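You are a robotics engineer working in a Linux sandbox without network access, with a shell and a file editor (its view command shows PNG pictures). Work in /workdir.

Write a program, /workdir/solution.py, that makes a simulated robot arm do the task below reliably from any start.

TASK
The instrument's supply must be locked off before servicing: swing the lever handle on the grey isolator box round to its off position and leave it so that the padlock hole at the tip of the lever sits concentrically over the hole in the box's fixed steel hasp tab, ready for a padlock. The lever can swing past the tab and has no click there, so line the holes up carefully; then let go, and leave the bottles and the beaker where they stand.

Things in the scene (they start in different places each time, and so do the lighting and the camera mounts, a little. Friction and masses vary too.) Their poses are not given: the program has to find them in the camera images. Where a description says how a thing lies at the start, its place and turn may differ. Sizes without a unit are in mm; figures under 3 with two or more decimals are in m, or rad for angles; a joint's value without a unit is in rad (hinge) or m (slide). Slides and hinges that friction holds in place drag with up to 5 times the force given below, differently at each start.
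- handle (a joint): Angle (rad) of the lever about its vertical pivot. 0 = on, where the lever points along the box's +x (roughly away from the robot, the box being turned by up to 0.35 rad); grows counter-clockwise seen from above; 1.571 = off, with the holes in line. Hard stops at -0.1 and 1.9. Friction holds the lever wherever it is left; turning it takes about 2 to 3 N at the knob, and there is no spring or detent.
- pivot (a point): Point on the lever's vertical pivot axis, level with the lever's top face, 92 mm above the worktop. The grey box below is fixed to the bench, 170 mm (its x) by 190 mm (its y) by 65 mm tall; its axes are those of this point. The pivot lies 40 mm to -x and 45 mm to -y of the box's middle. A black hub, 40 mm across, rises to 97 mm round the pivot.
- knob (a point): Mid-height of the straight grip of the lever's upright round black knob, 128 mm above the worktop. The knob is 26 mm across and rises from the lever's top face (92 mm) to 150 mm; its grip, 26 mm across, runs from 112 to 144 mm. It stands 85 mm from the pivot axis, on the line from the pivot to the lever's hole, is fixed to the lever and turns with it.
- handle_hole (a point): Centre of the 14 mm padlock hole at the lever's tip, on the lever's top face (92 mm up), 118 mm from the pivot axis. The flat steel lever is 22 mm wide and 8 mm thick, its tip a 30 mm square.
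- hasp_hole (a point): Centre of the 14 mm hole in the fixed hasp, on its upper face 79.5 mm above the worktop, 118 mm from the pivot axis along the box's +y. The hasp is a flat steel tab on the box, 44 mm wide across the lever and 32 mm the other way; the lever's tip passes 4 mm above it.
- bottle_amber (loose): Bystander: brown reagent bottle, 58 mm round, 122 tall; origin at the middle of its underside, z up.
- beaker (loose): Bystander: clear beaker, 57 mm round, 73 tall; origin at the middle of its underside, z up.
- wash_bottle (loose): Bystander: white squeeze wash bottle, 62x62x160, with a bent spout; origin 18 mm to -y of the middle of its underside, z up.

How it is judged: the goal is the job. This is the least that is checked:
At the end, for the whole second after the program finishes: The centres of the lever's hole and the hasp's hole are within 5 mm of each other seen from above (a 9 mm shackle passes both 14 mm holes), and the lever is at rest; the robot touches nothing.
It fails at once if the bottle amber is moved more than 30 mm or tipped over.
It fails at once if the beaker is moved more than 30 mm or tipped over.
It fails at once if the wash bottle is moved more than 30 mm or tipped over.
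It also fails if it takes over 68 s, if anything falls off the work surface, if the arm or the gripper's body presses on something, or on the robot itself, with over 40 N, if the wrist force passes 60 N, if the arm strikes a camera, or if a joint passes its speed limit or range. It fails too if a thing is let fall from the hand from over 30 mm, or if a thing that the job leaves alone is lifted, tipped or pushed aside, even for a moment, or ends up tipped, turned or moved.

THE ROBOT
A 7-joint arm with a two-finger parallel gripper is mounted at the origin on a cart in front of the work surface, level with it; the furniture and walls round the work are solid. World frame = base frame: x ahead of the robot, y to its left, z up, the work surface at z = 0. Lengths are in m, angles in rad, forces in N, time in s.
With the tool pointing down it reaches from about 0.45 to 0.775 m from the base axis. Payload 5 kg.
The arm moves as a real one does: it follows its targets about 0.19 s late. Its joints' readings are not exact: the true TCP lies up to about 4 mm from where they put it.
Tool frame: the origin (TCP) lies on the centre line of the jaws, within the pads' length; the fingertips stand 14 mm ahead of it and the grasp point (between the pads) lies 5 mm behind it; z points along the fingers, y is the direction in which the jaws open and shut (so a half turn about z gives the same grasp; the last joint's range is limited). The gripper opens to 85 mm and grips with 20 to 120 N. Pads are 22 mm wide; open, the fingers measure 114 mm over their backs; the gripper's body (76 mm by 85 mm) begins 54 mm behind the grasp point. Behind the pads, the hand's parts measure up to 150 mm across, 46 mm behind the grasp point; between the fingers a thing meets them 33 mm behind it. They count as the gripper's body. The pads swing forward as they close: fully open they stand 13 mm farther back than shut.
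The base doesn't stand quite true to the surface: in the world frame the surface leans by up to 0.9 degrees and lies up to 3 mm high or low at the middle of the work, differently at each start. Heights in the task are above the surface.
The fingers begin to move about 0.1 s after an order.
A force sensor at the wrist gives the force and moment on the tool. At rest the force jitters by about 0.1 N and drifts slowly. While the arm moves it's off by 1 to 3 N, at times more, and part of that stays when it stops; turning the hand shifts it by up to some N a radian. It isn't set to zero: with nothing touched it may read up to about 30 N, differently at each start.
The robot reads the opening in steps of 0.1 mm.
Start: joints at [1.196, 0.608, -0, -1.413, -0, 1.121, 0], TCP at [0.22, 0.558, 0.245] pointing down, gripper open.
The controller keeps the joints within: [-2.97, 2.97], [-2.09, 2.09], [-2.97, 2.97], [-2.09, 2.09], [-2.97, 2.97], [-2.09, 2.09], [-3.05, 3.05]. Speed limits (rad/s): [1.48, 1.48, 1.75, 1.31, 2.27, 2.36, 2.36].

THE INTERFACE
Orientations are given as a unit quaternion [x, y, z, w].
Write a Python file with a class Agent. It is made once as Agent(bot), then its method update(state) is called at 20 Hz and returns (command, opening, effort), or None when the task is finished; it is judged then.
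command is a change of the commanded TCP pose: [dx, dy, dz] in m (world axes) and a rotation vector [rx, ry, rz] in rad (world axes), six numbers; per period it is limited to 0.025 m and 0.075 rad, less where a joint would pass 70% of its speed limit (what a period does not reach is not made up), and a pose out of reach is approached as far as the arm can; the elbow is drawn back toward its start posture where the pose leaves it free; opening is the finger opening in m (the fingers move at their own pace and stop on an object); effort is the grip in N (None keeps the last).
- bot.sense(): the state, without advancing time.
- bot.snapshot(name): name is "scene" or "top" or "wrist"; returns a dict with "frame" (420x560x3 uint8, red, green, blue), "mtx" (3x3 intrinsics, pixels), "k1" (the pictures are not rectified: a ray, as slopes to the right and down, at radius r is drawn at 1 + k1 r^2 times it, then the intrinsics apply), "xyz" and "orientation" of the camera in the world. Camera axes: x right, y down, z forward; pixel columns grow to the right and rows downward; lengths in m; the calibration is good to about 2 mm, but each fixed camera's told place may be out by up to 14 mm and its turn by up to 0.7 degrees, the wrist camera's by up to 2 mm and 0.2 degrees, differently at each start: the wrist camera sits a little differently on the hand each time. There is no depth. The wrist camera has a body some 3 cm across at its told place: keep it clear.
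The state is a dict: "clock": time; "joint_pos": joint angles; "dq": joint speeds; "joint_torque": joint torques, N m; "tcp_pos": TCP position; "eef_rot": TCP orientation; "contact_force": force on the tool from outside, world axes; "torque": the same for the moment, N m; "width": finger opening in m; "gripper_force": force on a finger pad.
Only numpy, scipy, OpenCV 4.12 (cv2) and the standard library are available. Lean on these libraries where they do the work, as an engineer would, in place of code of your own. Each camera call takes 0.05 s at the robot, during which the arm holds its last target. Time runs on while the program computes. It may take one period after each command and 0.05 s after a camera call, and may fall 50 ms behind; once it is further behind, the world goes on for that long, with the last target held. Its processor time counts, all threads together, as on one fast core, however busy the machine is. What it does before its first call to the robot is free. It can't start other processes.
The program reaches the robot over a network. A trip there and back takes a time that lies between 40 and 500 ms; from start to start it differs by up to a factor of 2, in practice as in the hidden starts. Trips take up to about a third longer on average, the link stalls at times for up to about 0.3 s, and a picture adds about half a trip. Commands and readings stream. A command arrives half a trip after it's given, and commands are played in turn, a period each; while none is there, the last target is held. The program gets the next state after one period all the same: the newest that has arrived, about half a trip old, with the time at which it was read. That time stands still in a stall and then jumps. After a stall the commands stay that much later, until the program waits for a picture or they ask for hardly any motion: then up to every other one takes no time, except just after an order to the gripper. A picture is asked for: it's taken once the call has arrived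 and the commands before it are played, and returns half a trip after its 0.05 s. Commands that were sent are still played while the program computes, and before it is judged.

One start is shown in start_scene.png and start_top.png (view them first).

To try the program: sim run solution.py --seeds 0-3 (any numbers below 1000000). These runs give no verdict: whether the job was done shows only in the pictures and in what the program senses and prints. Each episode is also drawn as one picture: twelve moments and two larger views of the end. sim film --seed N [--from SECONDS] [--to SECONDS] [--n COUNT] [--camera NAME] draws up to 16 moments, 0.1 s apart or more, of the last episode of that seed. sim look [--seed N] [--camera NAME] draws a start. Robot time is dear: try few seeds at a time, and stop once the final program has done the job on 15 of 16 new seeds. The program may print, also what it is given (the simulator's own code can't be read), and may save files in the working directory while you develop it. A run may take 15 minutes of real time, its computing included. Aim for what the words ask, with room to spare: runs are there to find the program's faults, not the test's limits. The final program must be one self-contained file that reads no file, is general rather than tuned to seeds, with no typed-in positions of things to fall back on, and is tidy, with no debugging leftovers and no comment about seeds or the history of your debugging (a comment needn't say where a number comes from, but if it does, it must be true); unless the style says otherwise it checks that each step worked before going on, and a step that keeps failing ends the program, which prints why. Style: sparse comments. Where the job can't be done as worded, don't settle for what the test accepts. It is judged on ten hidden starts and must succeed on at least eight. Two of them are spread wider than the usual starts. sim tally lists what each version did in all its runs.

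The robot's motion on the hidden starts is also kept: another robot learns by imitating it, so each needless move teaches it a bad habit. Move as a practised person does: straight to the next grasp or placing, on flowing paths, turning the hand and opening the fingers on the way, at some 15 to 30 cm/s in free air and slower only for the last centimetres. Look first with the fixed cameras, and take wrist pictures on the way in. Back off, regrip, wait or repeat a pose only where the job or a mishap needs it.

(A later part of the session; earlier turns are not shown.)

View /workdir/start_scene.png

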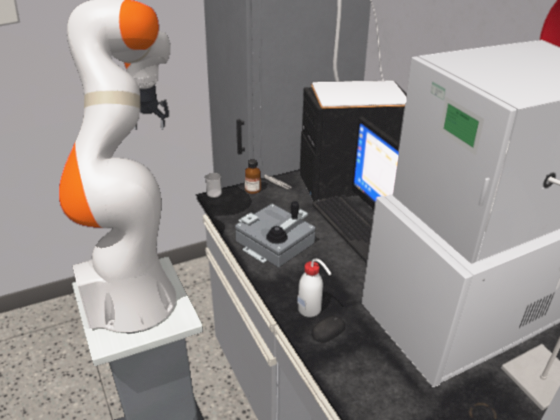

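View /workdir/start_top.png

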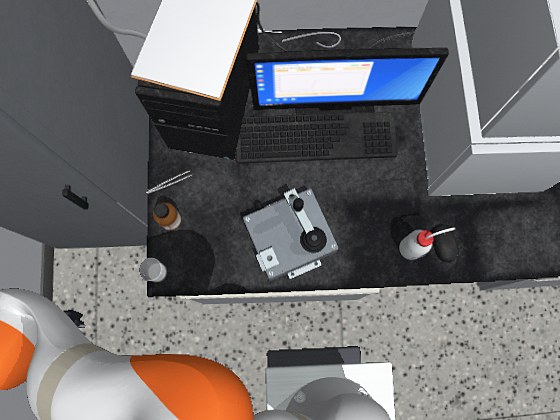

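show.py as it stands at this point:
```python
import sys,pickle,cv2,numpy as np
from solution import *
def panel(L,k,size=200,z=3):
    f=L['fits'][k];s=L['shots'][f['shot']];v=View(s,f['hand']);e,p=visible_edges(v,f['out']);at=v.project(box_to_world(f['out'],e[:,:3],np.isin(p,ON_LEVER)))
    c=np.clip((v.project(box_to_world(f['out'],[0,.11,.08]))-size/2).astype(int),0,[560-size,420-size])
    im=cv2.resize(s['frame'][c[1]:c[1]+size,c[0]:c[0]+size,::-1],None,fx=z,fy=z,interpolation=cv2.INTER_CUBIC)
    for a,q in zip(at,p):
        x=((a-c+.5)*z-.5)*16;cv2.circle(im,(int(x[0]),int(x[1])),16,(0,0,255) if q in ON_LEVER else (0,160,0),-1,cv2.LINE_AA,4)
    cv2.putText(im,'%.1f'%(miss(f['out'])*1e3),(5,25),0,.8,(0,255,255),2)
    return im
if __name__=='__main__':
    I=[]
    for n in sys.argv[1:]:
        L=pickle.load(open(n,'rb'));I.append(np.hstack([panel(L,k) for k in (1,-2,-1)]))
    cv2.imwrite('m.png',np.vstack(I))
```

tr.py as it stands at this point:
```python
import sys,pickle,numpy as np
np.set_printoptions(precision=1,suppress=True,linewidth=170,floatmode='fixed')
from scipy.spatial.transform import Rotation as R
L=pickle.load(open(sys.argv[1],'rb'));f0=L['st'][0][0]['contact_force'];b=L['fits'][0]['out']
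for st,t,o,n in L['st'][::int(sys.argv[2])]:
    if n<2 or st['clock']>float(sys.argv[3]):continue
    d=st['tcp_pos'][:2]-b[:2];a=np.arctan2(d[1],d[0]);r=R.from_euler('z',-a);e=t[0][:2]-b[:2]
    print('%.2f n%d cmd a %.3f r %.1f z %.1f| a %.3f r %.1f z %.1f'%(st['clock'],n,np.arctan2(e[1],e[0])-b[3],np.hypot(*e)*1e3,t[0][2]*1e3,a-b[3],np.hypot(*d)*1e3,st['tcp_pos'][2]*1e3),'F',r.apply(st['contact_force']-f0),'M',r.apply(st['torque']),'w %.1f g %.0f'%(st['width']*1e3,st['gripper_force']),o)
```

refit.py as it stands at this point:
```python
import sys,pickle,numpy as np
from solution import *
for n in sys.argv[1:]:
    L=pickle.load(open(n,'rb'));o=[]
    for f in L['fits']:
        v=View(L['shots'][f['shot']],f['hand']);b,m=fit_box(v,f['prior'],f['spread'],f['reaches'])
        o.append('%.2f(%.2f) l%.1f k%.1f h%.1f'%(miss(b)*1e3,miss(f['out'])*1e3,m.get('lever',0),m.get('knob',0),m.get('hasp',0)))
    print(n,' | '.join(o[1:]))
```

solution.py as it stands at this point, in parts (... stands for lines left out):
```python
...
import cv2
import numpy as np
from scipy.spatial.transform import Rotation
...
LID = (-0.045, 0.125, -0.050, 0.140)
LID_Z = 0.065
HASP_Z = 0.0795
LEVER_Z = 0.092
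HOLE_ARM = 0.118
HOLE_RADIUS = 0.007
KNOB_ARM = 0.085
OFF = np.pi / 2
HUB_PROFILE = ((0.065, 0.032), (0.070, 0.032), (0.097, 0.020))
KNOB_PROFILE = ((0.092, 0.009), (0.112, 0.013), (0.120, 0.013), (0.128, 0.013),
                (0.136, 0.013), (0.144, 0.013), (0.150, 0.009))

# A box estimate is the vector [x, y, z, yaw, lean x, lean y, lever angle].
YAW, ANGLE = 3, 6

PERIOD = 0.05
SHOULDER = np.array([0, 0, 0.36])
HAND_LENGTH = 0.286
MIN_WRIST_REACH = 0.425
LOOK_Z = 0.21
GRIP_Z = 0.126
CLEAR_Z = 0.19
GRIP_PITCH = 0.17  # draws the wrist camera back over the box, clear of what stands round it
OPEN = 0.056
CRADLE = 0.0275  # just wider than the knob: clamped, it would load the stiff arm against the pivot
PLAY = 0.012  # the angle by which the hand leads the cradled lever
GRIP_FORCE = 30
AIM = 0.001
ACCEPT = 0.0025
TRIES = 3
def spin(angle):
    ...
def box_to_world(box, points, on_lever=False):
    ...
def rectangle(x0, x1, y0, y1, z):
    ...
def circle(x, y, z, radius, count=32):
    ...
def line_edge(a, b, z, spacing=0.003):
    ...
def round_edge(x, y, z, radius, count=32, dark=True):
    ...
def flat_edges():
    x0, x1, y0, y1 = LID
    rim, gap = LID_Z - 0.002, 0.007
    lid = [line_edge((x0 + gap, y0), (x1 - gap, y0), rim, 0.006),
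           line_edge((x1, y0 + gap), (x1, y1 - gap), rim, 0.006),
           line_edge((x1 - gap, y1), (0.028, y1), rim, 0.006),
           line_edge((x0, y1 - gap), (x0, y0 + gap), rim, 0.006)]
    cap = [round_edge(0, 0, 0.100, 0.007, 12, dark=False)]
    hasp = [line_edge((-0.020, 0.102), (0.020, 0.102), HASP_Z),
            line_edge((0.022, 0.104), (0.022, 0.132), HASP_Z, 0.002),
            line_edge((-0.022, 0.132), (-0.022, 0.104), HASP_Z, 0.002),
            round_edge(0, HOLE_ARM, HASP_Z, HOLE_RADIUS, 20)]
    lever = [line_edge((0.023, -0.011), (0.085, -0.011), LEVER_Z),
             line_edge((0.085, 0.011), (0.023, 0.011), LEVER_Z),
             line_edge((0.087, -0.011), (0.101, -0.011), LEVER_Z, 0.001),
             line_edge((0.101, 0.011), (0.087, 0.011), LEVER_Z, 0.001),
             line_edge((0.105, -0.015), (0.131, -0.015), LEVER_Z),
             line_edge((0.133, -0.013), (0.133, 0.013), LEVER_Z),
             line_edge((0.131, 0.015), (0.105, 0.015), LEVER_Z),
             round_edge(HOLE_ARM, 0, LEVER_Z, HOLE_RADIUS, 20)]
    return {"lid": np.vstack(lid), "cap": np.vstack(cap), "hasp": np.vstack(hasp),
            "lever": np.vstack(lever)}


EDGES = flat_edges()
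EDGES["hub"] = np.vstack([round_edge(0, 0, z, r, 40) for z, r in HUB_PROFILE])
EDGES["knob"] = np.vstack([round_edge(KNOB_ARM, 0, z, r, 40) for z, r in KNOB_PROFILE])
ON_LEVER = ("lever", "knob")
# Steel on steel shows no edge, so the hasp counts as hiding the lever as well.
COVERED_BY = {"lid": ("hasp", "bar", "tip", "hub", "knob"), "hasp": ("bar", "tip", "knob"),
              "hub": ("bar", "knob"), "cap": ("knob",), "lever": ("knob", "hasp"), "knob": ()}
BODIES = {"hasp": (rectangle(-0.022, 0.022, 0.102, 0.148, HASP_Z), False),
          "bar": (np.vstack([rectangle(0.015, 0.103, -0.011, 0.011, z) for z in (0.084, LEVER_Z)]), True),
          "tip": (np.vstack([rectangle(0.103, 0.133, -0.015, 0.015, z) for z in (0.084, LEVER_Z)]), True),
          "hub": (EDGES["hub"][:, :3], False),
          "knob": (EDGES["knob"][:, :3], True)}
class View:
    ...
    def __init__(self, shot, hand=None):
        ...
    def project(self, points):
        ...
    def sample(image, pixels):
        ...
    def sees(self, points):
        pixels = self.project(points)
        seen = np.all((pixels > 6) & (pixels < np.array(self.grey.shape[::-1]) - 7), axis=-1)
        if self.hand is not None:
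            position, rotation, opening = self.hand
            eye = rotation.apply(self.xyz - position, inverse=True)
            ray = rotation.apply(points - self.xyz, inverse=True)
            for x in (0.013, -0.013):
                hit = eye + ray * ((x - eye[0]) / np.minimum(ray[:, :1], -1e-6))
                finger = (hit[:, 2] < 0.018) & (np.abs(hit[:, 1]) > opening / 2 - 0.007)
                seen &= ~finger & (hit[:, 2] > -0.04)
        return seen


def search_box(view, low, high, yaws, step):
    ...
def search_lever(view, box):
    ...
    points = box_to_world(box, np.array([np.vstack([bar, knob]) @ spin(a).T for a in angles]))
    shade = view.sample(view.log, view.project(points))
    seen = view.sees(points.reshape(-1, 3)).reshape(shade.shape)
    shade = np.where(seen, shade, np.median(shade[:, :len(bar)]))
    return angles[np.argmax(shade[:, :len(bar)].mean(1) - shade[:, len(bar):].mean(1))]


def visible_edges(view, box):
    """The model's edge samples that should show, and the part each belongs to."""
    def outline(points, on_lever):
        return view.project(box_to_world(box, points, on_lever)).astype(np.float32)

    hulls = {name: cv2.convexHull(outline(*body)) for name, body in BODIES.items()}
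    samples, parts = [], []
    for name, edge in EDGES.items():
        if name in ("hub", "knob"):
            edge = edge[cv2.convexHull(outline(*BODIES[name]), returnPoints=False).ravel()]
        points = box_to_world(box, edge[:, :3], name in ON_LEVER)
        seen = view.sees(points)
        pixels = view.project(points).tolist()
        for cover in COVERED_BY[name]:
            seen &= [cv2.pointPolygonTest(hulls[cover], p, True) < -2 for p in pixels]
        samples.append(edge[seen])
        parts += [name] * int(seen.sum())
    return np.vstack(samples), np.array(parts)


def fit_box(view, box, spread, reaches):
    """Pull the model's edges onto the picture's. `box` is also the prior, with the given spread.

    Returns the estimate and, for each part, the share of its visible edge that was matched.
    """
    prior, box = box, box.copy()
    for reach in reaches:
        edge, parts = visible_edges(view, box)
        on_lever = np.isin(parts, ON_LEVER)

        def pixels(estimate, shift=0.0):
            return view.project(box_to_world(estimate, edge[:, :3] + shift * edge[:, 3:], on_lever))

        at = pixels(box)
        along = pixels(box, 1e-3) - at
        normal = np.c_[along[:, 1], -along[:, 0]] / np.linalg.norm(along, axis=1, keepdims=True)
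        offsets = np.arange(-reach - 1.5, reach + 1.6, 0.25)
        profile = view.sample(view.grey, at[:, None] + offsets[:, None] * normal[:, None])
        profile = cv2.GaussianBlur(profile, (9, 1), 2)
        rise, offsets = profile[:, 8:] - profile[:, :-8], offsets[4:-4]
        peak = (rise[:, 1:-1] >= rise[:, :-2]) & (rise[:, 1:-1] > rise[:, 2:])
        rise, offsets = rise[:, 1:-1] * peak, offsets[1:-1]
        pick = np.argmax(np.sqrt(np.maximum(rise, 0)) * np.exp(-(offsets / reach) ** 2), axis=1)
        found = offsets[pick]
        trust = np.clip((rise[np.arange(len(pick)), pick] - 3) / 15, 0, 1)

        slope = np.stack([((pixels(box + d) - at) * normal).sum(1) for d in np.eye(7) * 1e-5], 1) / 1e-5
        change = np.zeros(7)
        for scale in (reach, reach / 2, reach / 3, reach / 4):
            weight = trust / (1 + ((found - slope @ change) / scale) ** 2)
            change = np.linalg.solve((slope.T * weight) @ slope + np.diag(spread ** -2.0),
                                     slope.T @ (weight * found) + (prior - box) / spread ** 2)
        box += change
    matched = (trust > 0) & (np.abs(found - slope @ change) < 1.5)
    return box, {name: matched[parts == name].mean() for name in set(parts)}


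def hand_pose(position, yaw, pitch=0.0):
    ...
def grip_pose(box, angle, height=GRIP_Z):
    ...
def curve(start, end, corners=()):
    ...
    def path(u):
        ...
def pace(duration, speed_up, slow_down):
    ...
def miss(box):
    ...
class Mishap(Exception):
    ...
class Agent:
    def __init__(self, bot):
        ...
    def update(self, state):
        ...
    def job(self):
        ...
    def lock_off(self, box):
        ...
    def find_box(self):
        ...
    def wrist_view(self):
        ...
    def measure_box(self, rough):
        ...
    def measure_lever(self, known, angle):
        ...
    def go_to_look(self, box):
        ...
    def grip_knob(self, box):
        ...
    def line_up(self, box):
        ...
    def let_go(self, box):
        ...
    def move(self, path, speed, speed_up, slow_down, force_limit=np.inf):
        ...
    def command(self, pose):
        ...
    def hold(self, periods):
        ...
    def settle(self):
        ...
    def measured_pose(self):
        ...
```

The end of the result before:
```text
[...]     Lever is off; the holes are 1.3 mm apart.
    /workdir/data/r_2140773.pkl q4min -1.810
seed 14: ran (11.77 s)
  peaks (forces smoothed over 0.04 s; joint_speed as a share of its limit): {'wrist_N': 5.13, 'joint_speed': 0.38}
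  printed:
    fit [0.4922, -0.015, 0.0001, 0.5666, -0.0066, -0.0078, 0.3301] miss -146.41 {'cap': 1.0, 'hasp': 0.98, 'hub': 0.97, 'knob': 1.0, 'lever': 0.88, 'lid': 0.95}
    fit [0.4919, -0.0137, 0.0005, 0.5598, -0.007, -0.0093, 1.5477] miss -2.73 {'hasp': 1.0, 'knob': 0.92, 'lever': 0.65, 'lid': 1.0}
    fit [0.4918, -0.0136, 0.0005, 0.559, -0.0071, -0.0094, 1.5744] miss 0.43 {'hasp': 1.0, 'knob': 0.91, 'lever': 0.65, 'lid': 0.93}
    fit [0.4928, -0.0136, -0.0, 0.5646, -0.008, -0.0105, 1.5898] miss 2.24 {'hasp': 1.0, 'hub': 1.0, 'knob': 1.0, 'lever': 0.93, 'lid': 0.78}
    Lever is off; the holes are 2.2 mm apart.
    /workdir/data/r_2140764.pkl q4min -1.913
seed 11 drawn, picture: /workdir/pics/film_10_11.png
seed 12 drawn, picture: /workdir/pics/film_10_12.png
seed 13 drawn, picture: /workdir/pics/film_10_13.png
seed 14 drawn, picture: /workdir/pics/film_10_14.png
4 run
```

```bash
cd /workdir; python3 show.py data/r_2140918.pkl data/r_2140764.pkl data/r_2140773.pkl; python3 tr.py data/r_2140764.pkl 2 13 | tail -48
```

View /workdir/m.png

```text
3.82 n2 cmd a 0.853 r 58.6 z 210.0| a 0.877 r 58.3 z 210.0 F [ 0.0 -0.0 -0.1] M [-0.0  0.0 -0.0] w 56.1 g 0 0.056
3.92 n2 cmd a 0.735 r 61.8 z 209.4| a 0.875 r 58.1 z 210.0 F [0.2 0.1 0.0] M [-0.0  0.0 -0.0] w 56.1 g 0 0.056
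4.03 n2 cmd a 0.559 r 69.2 z 205.0| a 0.875 r 58.2 z 210.0 F [0.1 0.1 0.0] M [-0.0  0.0 -0.0] w 56.1 g 0 0.056
4.11 n2 cmd a 0.440 r 76.8 z 194.7| a 0.876 r 58.2 z 210.0 F [ 0.2  0.1 -0.1] M [-0.0  0.0 -0.0] w 56.1 g 0 0.056
4.16 n2 cmd a 0.382 r 81.6 z 180.6| a 0.875 r 58.2 z 210.0 F [0.1 0.2 0.0] M [ 0.0  0.0 -0.1] w 56.1 g 0 0.056
4.25 n2 cmd a 0.357 r 83.9 z 165.3| a 0.871 r 58.3 z 210.0 F [0.2 0.7 0.1] M [ 0.0  0.0 -0.0] w 56.1 g 0 0.056
4.42 n2 cmd a 0.348 r 84.8 z 150.7| a 0.759 r 61.2 z 209.2 F [ 1.2  0.6 -0.8] M [ 0.0  0.0 -0.0] w 56.1 g 0 0.056
4.45 n2 cmd a 0.346 r 85.0 z 139.0| a 0.729 r 62.2 z 208.7 F [1.0 0.4 0.2] M [ 0.0  0.0 -0.0] w 56.1 g 0 0.056
4.55 n2 cmd a 0.345 r 85.0 z 131.2| a 0.597 r 67.7 z 204.5 F [ 0.7 -0.3  1.2] M [-0.0  0.1 -0.0] w 56.1 g 0 0.056
4.69 n2 cmd a 0.345 r 85.0 z 127.2| a 0.453 r 76.4 z 191.1 F [-0.1 -0.1 -0.0] M [-0.0  0.1 -0.1] w 56.1 g 0 0.056
4.80 n2 cmd a 0.345 r 85.0 z 126.1| a 0.395 r 81.0 z 176.8 F [0.8 0.9 0.3] M [-0.0  0.2 -0.1] w 56.1 g 0 0.056
4.92 n2 cmd a 0.345 r 85.0 z 126.1| a 0.363 r 83.7 z 159.3 F [ 0.2  0.1 -0.8] M [-0.0  0.2 -0.1] w 56.1 g 0 0.0275
5.03 n2 cmd a 0.345 r 85.0 z 126.1| a 0.352 r 84.5 z 146.9 F [-0.9  0.9 -1.5] M [-0.0  0.2 -0.1] w 56.1 g 0 0.0275
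5.10 n2 cmd a 0.345 r 85.0 z 126.1| a 0.348 r 84.8 z 139.5 F [ 0.6 -1.1 -0.4] M [-0.0  0.2 -0.1] w 56.1 g 0 0.0275
5.17 n2 cmd a 0.346 r 85.0 z 126.1| a 0.347 r 84.9 z 134.7 F [ 0.4 -0.5 -0.6] M [-0.0  0.2 -0.1] w 56.1 g 0 0.0275
5.32 n2 cmd a 0.373 r 85.1 z 126.0| a 0.346 r 85.0 z 128.6 F [-0.0  0.2 -0.5] M [-0.0  0.2 -0.1] w 56.1 g 0 0.0275
5.42 n2 cmd a 0.450 r 85.2 z 126.0| a 0.346 r 85.0 z 126.9 F [-0.2  0.0 -0.5] M [-0.0  0.2 -0.0] w 52.5 g 0 0.0275
5.50 n2 cmd a 0.553 r 85.3 z 125.9| a 0.346 r 85.0 z 126.5 F [-0.0  0.1 -0.2] M [-0.0  0.2 -0.1] w 41.5 g 0 0.0275
5.56 n2 cmd a 0.657 r 85.4 z 125.8| a 0.345 r 85.0 z 126.3 F [ 0.0 -0.2 -0.1] M [-0.0  0.2 -0.1] w 32.7 g 0 0.0275
5.71 n2 cmd a 0.761 r 85.6 z 125.7| a 0.348 r 85.1 z 126.1 F [0.2 1.7 1.7] M [0.3 0.1 0.0] w 27.5 g 1 0.0275
5.80 n2 cmd a 0.865 r 85.7 z 125.6| a 0.354 r 85.0 z 126.1 F [-0.1 -0.2  0.1] M [-0.0  0.2 -0.1] w 27.5 g 0 0.0275
5.90 n2 cmd a 0.968 r 85.8 z 125.6| a 0.382 r 85.0 z 126.1 F [ 0.3 -3.0 -1.3] M [-0.6  0.3 -0.2] w 27.5 g 1 0.0275
6.03 n2 cmd a 1.072 r 85.9 z 125.5| a 0.467 r 85.1 z 126.0 F [ 2.2 -3.6 -0.4] M [-0.7 -0.3 -0.1] w 27.5 g 2 0.0275
6.10 n2 cmd a 1.175 r 86.0 z 125.4| a 0.534 r 85.1 z 125.9 F [ 4.1 -3.5 -1.3] M [-0.8 -0.4 -0.1] w 27.5 g 2 0.0275
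6.22 n2 cmd a 1.278 r 86.1 z 125.4| a 0.648 r 85.2 z 125.8 F [ 3.7 -4.6 -1.0] M [-0.8 -0.5 -0.1] w 27.5 g 2 0.0275
6.32 n2 cmd a 1.376 r 86.1 z 125.3| a 0.750 r 85.3 z 125.7 F [ 4.0 -2.8 -1.1] M [-0.8 -0.5 -0.1] w 27.5 g 2 0.0275
6.42 n2 cmd a 1.459 r 86.2 z 125.3| a 0.853 r 85.4 z 125.6 F [ 3.9 -3.8 -0.5] M [-0.8 -0.5 -0.1] w 27.5 g 2 0.0275
6.51 n2 cmd a 1.522 r 86.2 z 125.3| a 0.948 r 85.5 z 125.6 F [ 3.7 -4.0 -0.8] M [-0.8 -0.5 -0.1] w 27.5 g 2 0.0275
6.59 n2 cmd a 1.562 r 86.2 z 125.3| a 1.034 r 85.6 z 125.5 F [ 3.4 -3.4 -0.8] M [-0.7 -0.5 -0.1] w 27.5 g 2 0.0275
6.69 n2 cmd a 1.581 r 86.2 z 125.3| a 1.137 r 85.6 z 125.5 F [ 4.0 -4.1 -0.3] M [-0.7 -0.5 -0.1] w 27.5 g 2 0.0275
6.72 n2 cmd a 1.587 r 86.2 z 125.3| a 1.171 r 85.7 z 125.4 F [ 4.0 -3.5 -1.0] M [-0.7 -0.5 -0.1] w 27.5 g 2 0.0275
6.83 n2 cmd a 1.587 r 86.2 z 125.3| a 1.273 r 85.7 z 125.4 F [ 3.4 -3.4 -2.3] M [-0.7 -0.5 -0.1] w 27.5 g 2 0.0275
6.97 n3 cmd a 1.587 r 86.2 z 125.3| a 1.408 r 85.9 z 125.3 F [ 3.8 -3.2 -1.9] M [-0.7 -0.4 -0.1] w 27.5 g 2 0.0275
7.71 n3 cmd a 1.595 r 86.2 z 125.3| a 1.585 r 86.3 z 125.3 F [ 1.7 -2.8 -2.3] M [-0.5 -0.1 -0.0] w 27.5 g 1 0.0275
7.79 n3 cmd a 1.607 r 86.2 z 125.3| a 1.586 r 86.3 z 125.3 F [ 1.9 -2.8 -2.0] M [-0.5 -0.1 -0.1] w 27.5 g 1 0.0275
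7.89 n3 cmd a 1.610 r 86.2 z 125.3| a 1.586 r 86.3 z 125.3 F [ 1.8 -2.8 -2.1] M [-0.5 -0.1 -0.1] w 27.5 g 1 0.0275
8.01 n3 cmd a 1.610 r 86.2 z 125.3| a 1.585 r 86.3 z 125.3 F [ 2.0 -2.8 -2.0] M [-0.5 -0.1 -0.1] w 27.5 g 1 0.0275
8.68 n4 cmd a 1.610 r 86.2 z 125.3| a 1.608 r 86.3 z 125.3 F [ 2.1 -2.8 -1.7] M [-0.5 -0.2 -0.0] w 27.5 g 1 0.056
8.78 n4 cmd a 1.610 r 86.2 z 125.3| a 1.608 r 86.3 z 125.3 F [ 2.1 -2.9 -1.8] M [-0.5 -0.2 -0.0] w 27.5 g 1 0.056
8.86 n4 cmd a 1.610 r 86.2 z 125.4| a 1.608 r 86.4 z 125.3 F [ 2.2 -2.8 -1.6] M [-0.5 -0.2 -0.0] w 27.5 g 1 0.056
8.93 n4 cmd a 1.610 r 86.2 z 129.6| a 1.608 r 86.4 z 125.3 F [ 2.2 -2.8 -1.7] M [-0.5 -0.2 -0.0] w 27.5 g 1 0.056
9.07 n4 cmd a 1.610 r 86.2 z 141.6| a 1.608 r 86.4 z 125.3 F [ 2.2 -2.8 -1.7] M [-0.5 -0.2 -0.1] w 27.5 g 1 0.056
9.19 n4 cmd a 1.610 r 86.2 z 157.7| a 1.610 r 86.3 z 125.3 F [ 0.1 -0.1  0.1] M [0.0 0.2 0.0] w 38.3 g 0 0.056
9.28 n4 cmd a 1.610 r 86.2 z 173.8| a 1.610 r 86.3 z 125.3 F [ 0.2 -0.2  0.1] M [0.0 0.2 0.0] w 51.9 g 0 0.056
9.38 n4 cmd a 1.610 r 86.2 z 185.8| a 1.610 r 86.3 z 125.4 F [ 0.1 -0.1 -0.4] M [0.0 0.2 0.0] w 55.9 g 0 0.056
9.40 n4 cmd a 1.610 r 86.2 z 190.0| a 1.610 r 86.3 z 125.5 F [ 0.1  0.0 -0.6] M [-0.0  0.2  0.0] w 55.9 g 0 0.056
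9.58 n4 cmd a 1.610 r 86.2 z 190.1| a 1.611 r 86.3 z 133.1 F [ 0.4  0.3 -1.3] M [0.0 0.2 0.0] w 55.9 g 0 0.056
9.68 n5 cmd a 1.610 r 86.2 z 190.1| a 1.610 r 86.2 z 143.3 F [-0.5 -1.0 -0.8] M [-0.0  0.2  0.0] w 55.9 g 0 0.056
```

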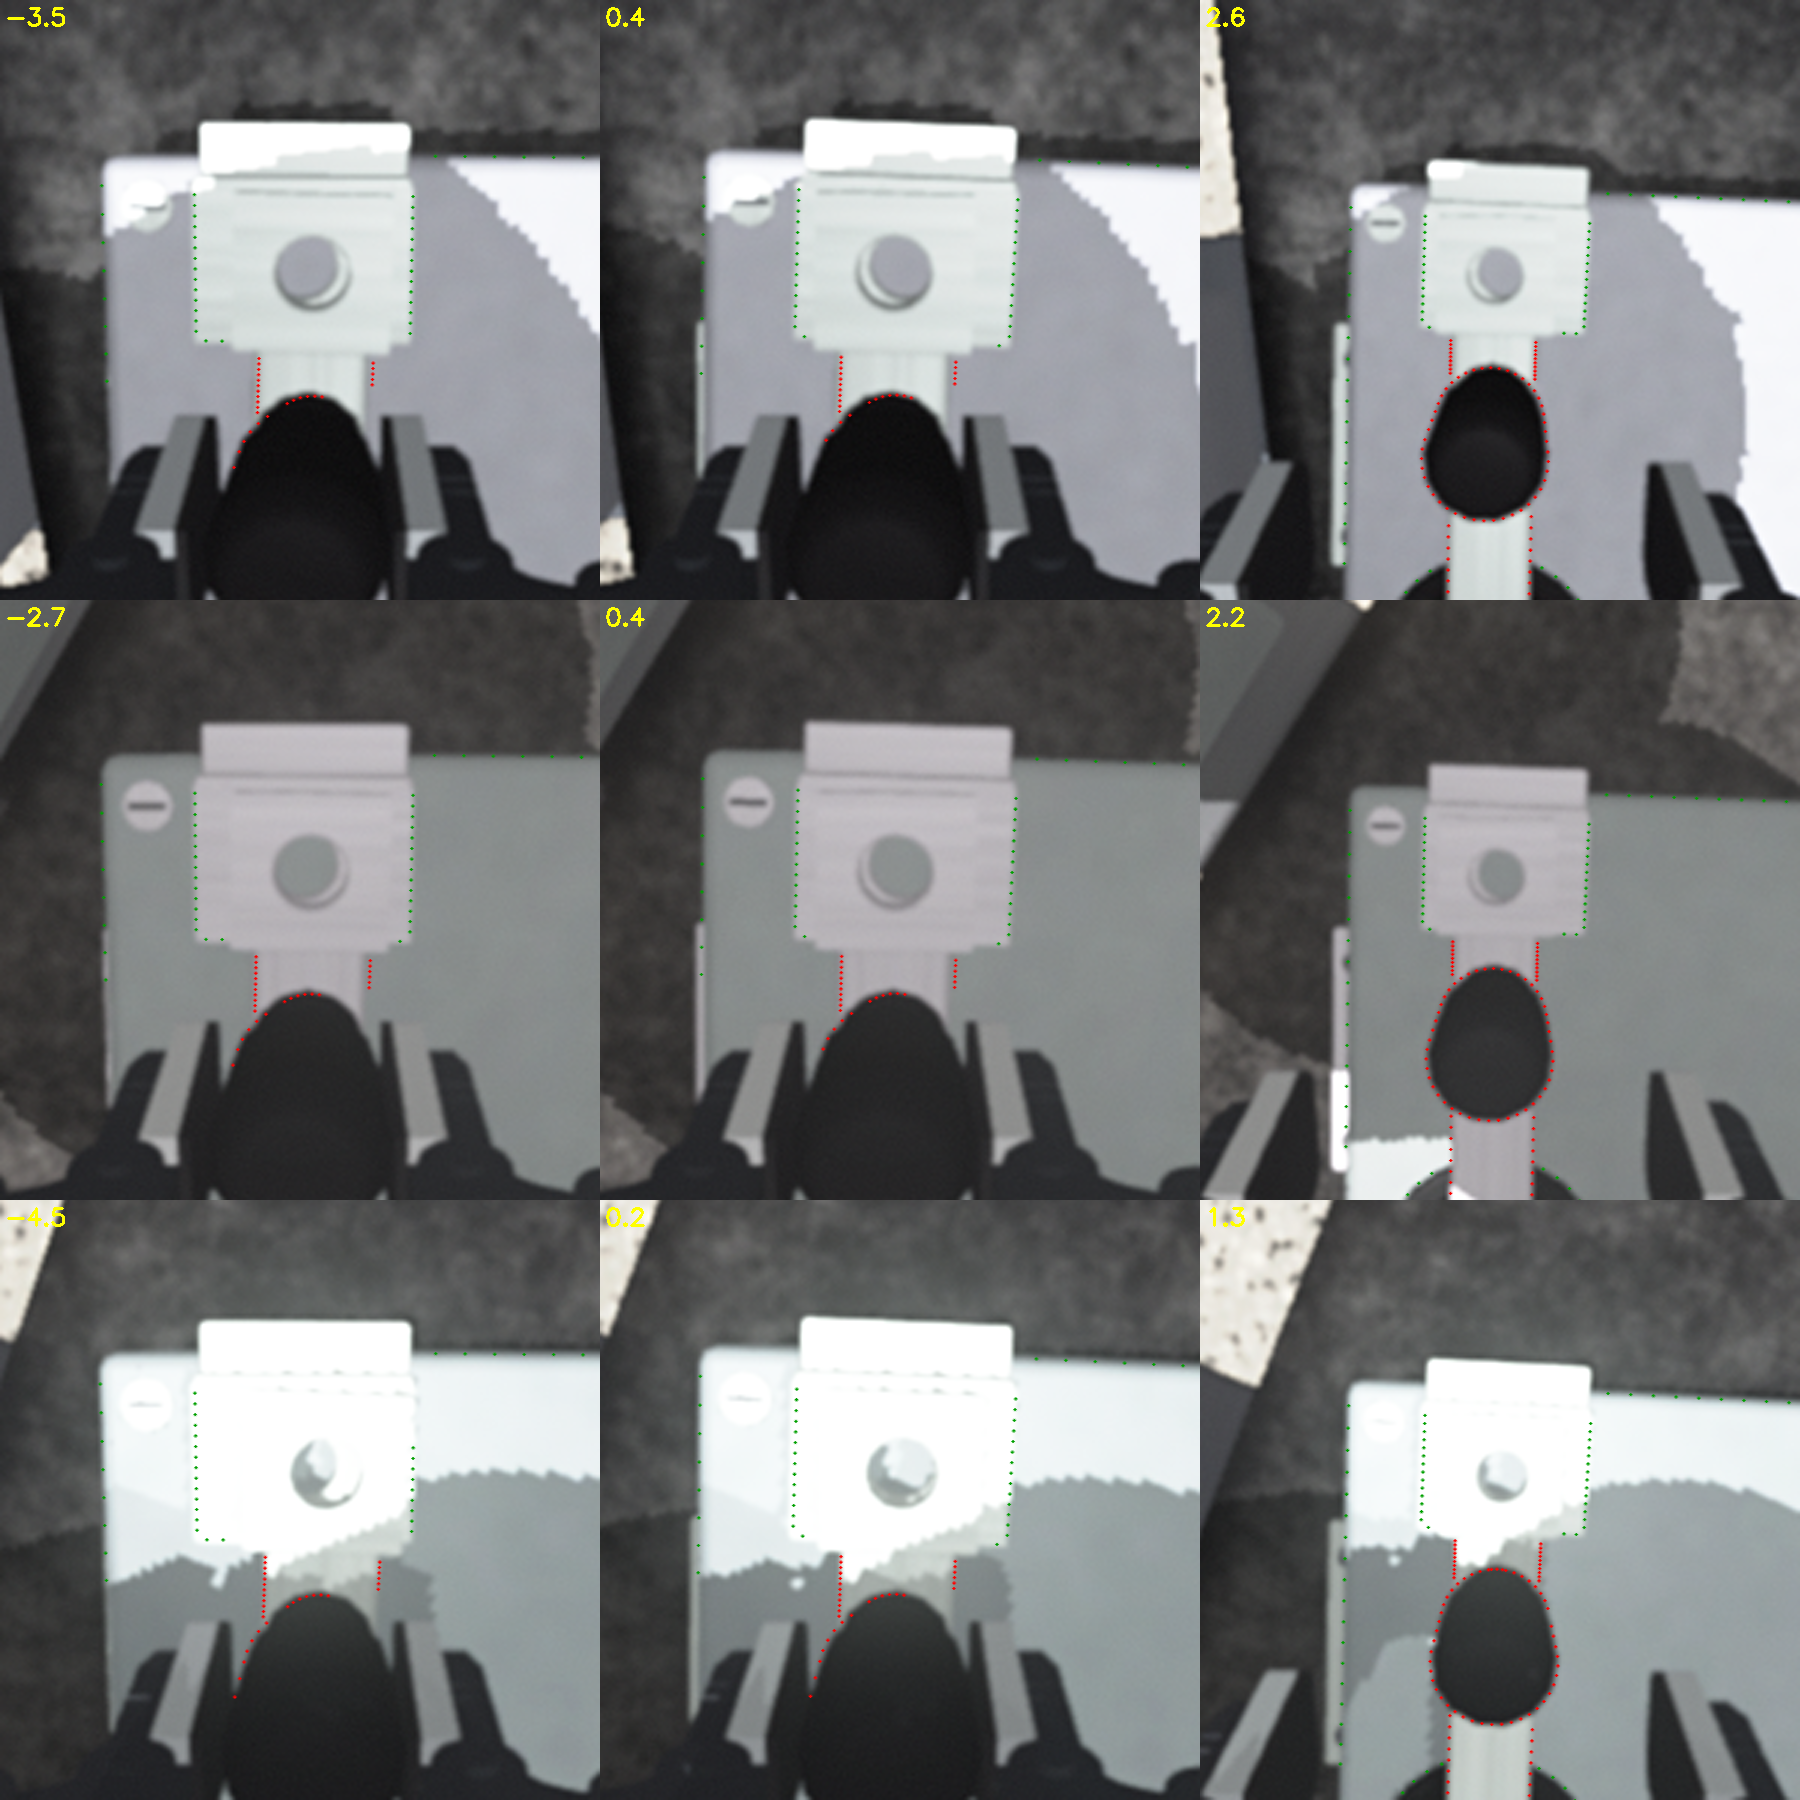

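```bash
cd /workdir; python3 - <<'E'
s=open('solution.py').read()
def rep(a,b):
    global s
    assert s.count(a)==1,a
    s=s.replace(a,b)
rep('opening / 2 - 0.007','opening / 2 - 0.001')
rep('''KNOB_PROFILE = ((0.092, 0.009), (0.112, 0.013), (0.120, 0.013), (0.128, 0.013),
                (0.136, 0.013), (0.144, 0.013), (0.150, 0.009))''','''KNOB_PROFILE = ((0.092, 0.009), (0.112, 0.013), (0.144, 0.013), (0.150, 0.009))''')
rep('''EDGES["hub"] = np.vstack([round_edge(0, 0, z, r, 40) for z, r in HUB_PROFILE])
EDGES["knob"] = np.vstack([round_edge(KNOB_ARM, 0, z, r, 40) for z, r in KNOB_PROFILE])
''','')
rep('(EDGES["hub"][:, :3], False)','(np.vstack([circle(0, 0, z, r) for z, r in HUB_PROFILE]), False)')
rep('(EDGES["knob"][:, :3], True)','(np.vstack([circle(KNOB_ARM, 0, z, r) for z, r in KNOB_PROFILE]), True)')
rep('''    for name, edge in EDGES.items():
        if name in ("hub", "knob"):
            edge = edge[cv2.convexHull(outline(*BODIES[name]), returnPoints=False).ravel()]
''','''    for name in COVERED_BY:
        edge = EDGES[name] if name in EDGES else silhouette(BODIES[name][0], outline(*BODIES[name]))
''')
rep('''def visible_edges(''','''def silhouette(points, pixels):
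    """Edge samples, about two pixels apart, round a dark convex body."""
    ring = cv2.convexHull(pixels, clockwise=False, returnPoints=False).ravel()
    ring = np.r_[ring, ring[0]]
    run = np.r_[0, np.cumsum(np.linalg.norm(np.diff(pixels[ring], axis=0), axis=1))]
    stations = np.linspace(0, run[-1], int(np.clip(run[-1] / 2, 8, 120)), endpoint=False)
    loop = np.column_stack([np.interp(stations, run, axis) for axis in points[ring].T])
    along = np.roll(loop, -1, axis=0) - np.roll(loop, 1, axis=0)
    return np.c_[loop, along / np.linalg.norm(along, axis=1, keepdims=True)]


def visible_edges(''')
a=s.index('        change = np.zeros(7)');b=s.index('    matched = (trust')
s=s[:a]+'''        # Chamfers and glare swell or shrink a part's outline; each part gets a free term for that.
        slope = np.c_[slope, parts[:, None] == np.array(list(COVERED_BY))]
        stiffness = np.r_[spread ** -2.0, np.ones(len(COVERED_BY))]
        pull = stiffness * np.r_[prior - box, np.zeros(len(COVERED_BY))]
        change = np.zeros(len(stiffness))
        for scale in (reach, reach / 2, reach / 3, reach / 4):
            weight = trust / (1 + ((found - slope @ change) / scale) ** 2)
            change = np.linalg.solve((slope.T * weight) @ slope + np.diag(stiffness),
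                                     slope.T @ (weight * found) + pull)
        box += change[:7]
'''+s[b:]
open('solution.py','w').write(s)
E
sed -i "s/b,m=fit_box(v,f\['prior'\],f\['spread'\],f\['reaches'\])/&;f['new']=b/; s/^    print(n/    pickle.dump(L,open(n,'wb'));print(n/" refit.py; sed -i "s/f\['out'\]/f.get('new',f['out'])/g" show.py
python3 refit.py data/r_*;python3 show.py data/r_2140918.pkl data/r_2140764.pkl data/r_2140773.pkl
```

View /workdir/m.png

```text
data/r_2139736.pkl -2.58(-2.45) l1.0 k0.9 h1.0 | 0.74(0.93) l1.0 k0.9 h1.0 | 1.22(1.54) l1.0 k1.0 h1.0
data/r_2139807.pkl -3.07(-2.32) l1.0 k0.8 h1.0 | -2.30(-1.57) l0.9 k0.9 h0.9 | -1.55(-0.81) l1.0 k0.8 h1.0 | -1.04(-0.14) l1.0 k1.0 h1.0
data/r_2140764.pkl -2.34(-2.73) l1.0 k0.9 h1.0 | 0.98(0.43) l1.0 k0.9 h1.0 | 2.17(2.24) l0.9 k1.0 h1.0
data/r_2140773.pkl -4.95(-4.48) l1.0 k0.9 h1.0 | -0.39(0.25) l0.9 k0.8 h1.0 | 0.82(1.28) l1.0 k0.9 h1.0
data/r_2140807.pkl -2.71(-2.32) l1.0 k0.8 h1.0 | 1.24(1.21) l1.0 k0.8 h1.0 | 1.62(1.53) l1.0 k0.9 h1.0 | -0.28(0.20) l1.0 k0.9 h1.0 | -0.51(-0.43) l1.0 k1.0 h1.0
data/r_2140918.pkl -3.09(-3.54) l0.9 k0.9 h1.0 | 0.74(0.06) l0.9 k1.0 h1.0 | 2.09(2.53) l1.0 k1.0 h1.0 | -1.47(-1.57) l1.0 k0.9 h1.0 | -1.31(-1.85) l0.9 k0.9 h1.0 | 0.96(0.42) l0.7 k0.9 h1.0 | 1.98(2.52) l1.0 k1.0 h1.0 | -1.44(-1.54) l1.0 k0.9 h1.0 | -1.38(-1.89) l0.9 k1.0 h1.0 | 1.07(0.38) l0.9 k1.0 h1.0 | 2.08(2.57) l1.0 k1.0 h1.0
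```

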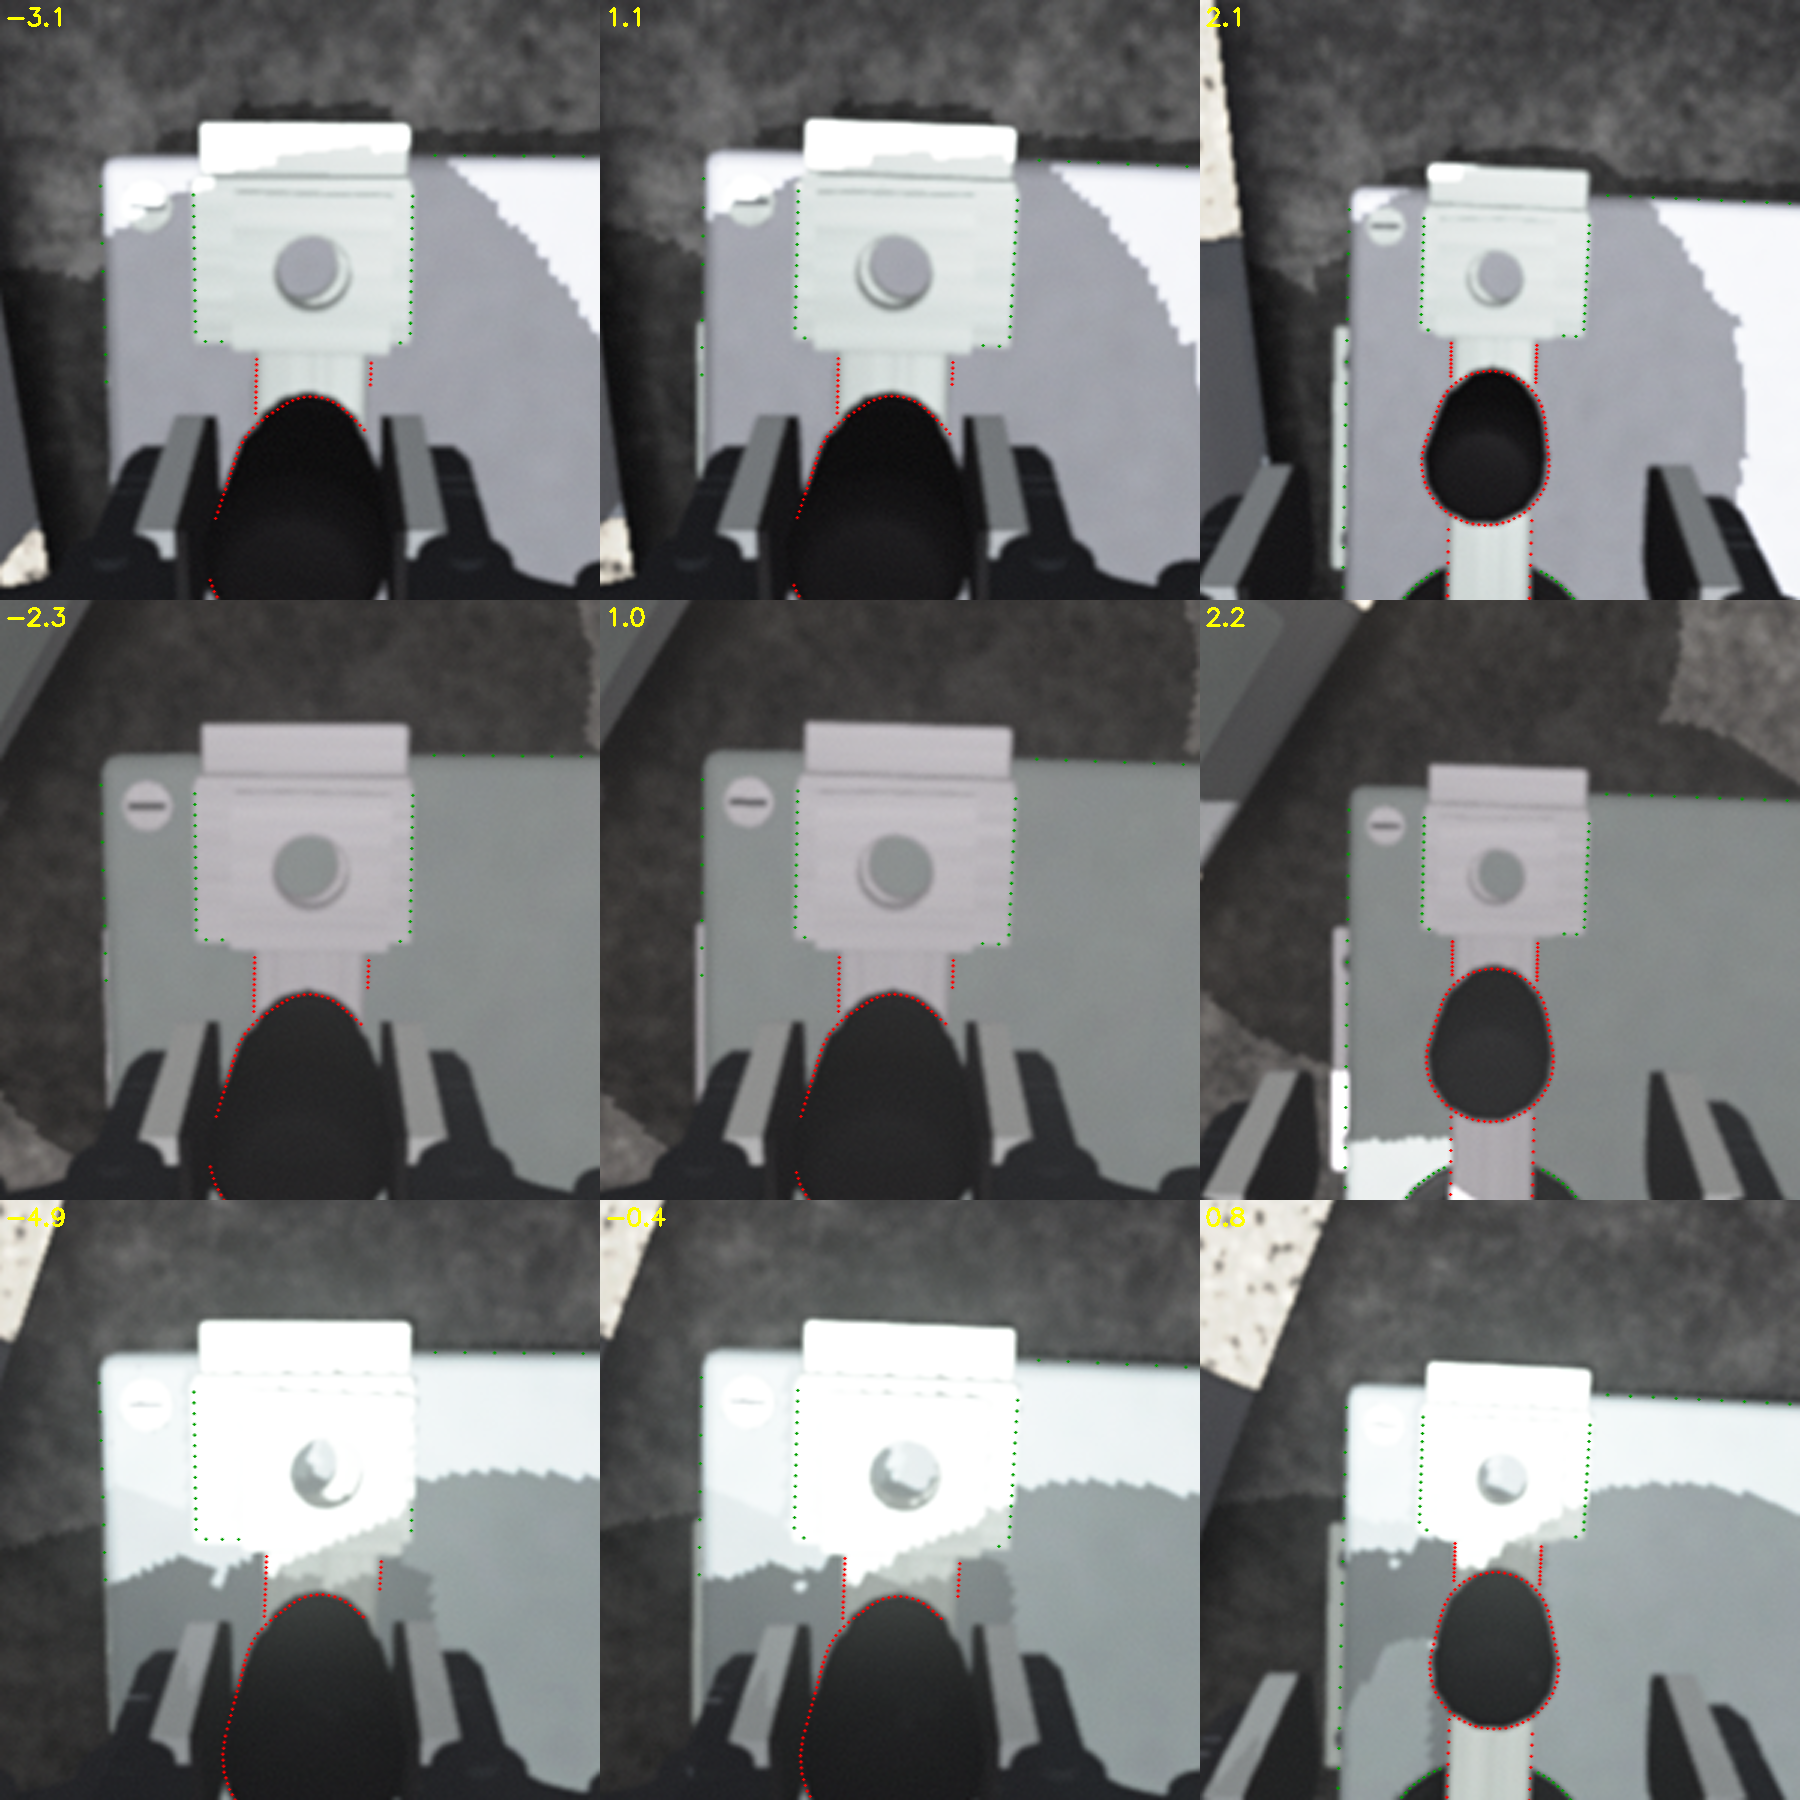

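```bash
cd /workdir; cat > lag.py <<'E'
import sys,pickle,numpy as np
from solution import *
np.set_printoptions(precision=1,suppress=True)
for n in sys.argv[1:]:
    L=pickle.load(open(n,'rb'));print(n)
    for f in L['fits'][1:]:
        s=L['shots'][f['shot']];p,r,o=f['hand'];b=f.get('new',f['out'])
        cam=r.apply(s['xyz']-p,inverse=True)
        Rc=Rotation.from_quat(s['orientation'])
        k=Rc.apply(box_to_world(b,[KNOB_ARM,0,.128],True)-s['xyz'],inverse=True)
        print('  miss %.2f cam in target frame'%(miss(b)*1e3),cam*1e3,'knob in cam',k*1e3,o)
E
python3 lag.py data/r_2140918.pkl data/r_2140764.pkl data/r_2140773.pkl data/r_2140807.pkl
```

```text
data/r_2140918.pkl
  miss -3.09 cam in target frame [  80.7    7.4 -127.7] knob in cam [ -3.8  36.5 143.2] 0.0275
  miss 0.74 cam in target frame [  80.8    7.1 -127.7] knob in cam [ -3.8  36.4 143.3] 0.0275
  miss 2.09 cam in target frame [  80.4    6.2 -125.3] knob in cam [ -4.3  27.1 204.5] 0.056
  miss -1.47 cam in target frame [  80.8    5.1 -127.6] knob in cam [ -5.6  36.1 143.8] 0.0275
  miss -1.31 cam in target frame [  80.7    7.3 -127.7] knob in cam [ -3.8  36.4 143.2] 0.0275
  miss 0.96 cam in target frame [  80.8    6.6 -127.7] knob in cam [ -3.8  36.4 143.3] 0.0275
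  miss 1.98 cam in target frame [  80.2    6.3 -123.8] knob in cam [ -4.3  27.3 202.9] 0.056
  miss -1.44 cam in target frame [  80.8    5.1 -127.6] knob in cam [ -5.6  36.2 143.8] 0.0275
  miss -1.38 cam in target frame [  80.7    7.2 -127.7] knob in cam [ -3.8  36.4 143.3] 0.0275
  miss 1.07 cam in target frame [  80.8    6.6 -127.7] knob in cam [ -3.8  36.4 143.3] 0.0275
  miss 2.08 cam in target frame [  80.2    6.3 -124.1] knob in cam [ -4.4  27.3 203.2] 0.056
data/r_2140764.pkl
  miss -2.34 cam in target frame [  80.8    7.3 -127.6] knob in cam [ -3.3  36.  144.1] 0.0275
  miss 0.98 cam in target frame [  80.9    6.8 -127.6] knob in cam [ -3.3  36.  144.1] 0.0275
  miss 2.17 cam in target frame [  80.1    6.2 -123.9] knob in cam [ -3.6  26.8 203.9] 0.056
data/r_2140773.pkl
  miss -4.95 cam in target frame [  81.1    7.4 -127.9] knob in cam [ -2.6  35.7 143.1] 0.0275
  miss -0.39 cam in target frame [  81.2    7.5 -127.8] knob in cam [ -2.8  35.5 143.1] 0.0275
  miss 0.82 cam in target frame [  80.1    6.3 -123.8] knob in cam [ -2.2  26.3 201.4] 0.056
data/r_2140807.pkl
  miss -2.71 cam in target frame [  81.     8.3 -127.9] knob in cam [ -3.2  35.9 143.5] 0.0275
  miss 1.24 cam in target frame [  81.1    6.7 -127.8] knob in cam [ -3.2  36.  143.8] 0.0275
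  miss 1.62 cam in target frame [  80.9    5.1 -127.6] knob in cam [ -5.1  35.4 144. ] 0.0275
  miss -0.28 cam in target frame [  80.8    5.5 -127.5] knob in cam [ -5.1  35.2 143.5] 0.0275
  miss -0.51 cam in target frame [  80.2    6.3 -123.9] knob in cam [ -5.5  26.8 202.8] 0.056
```

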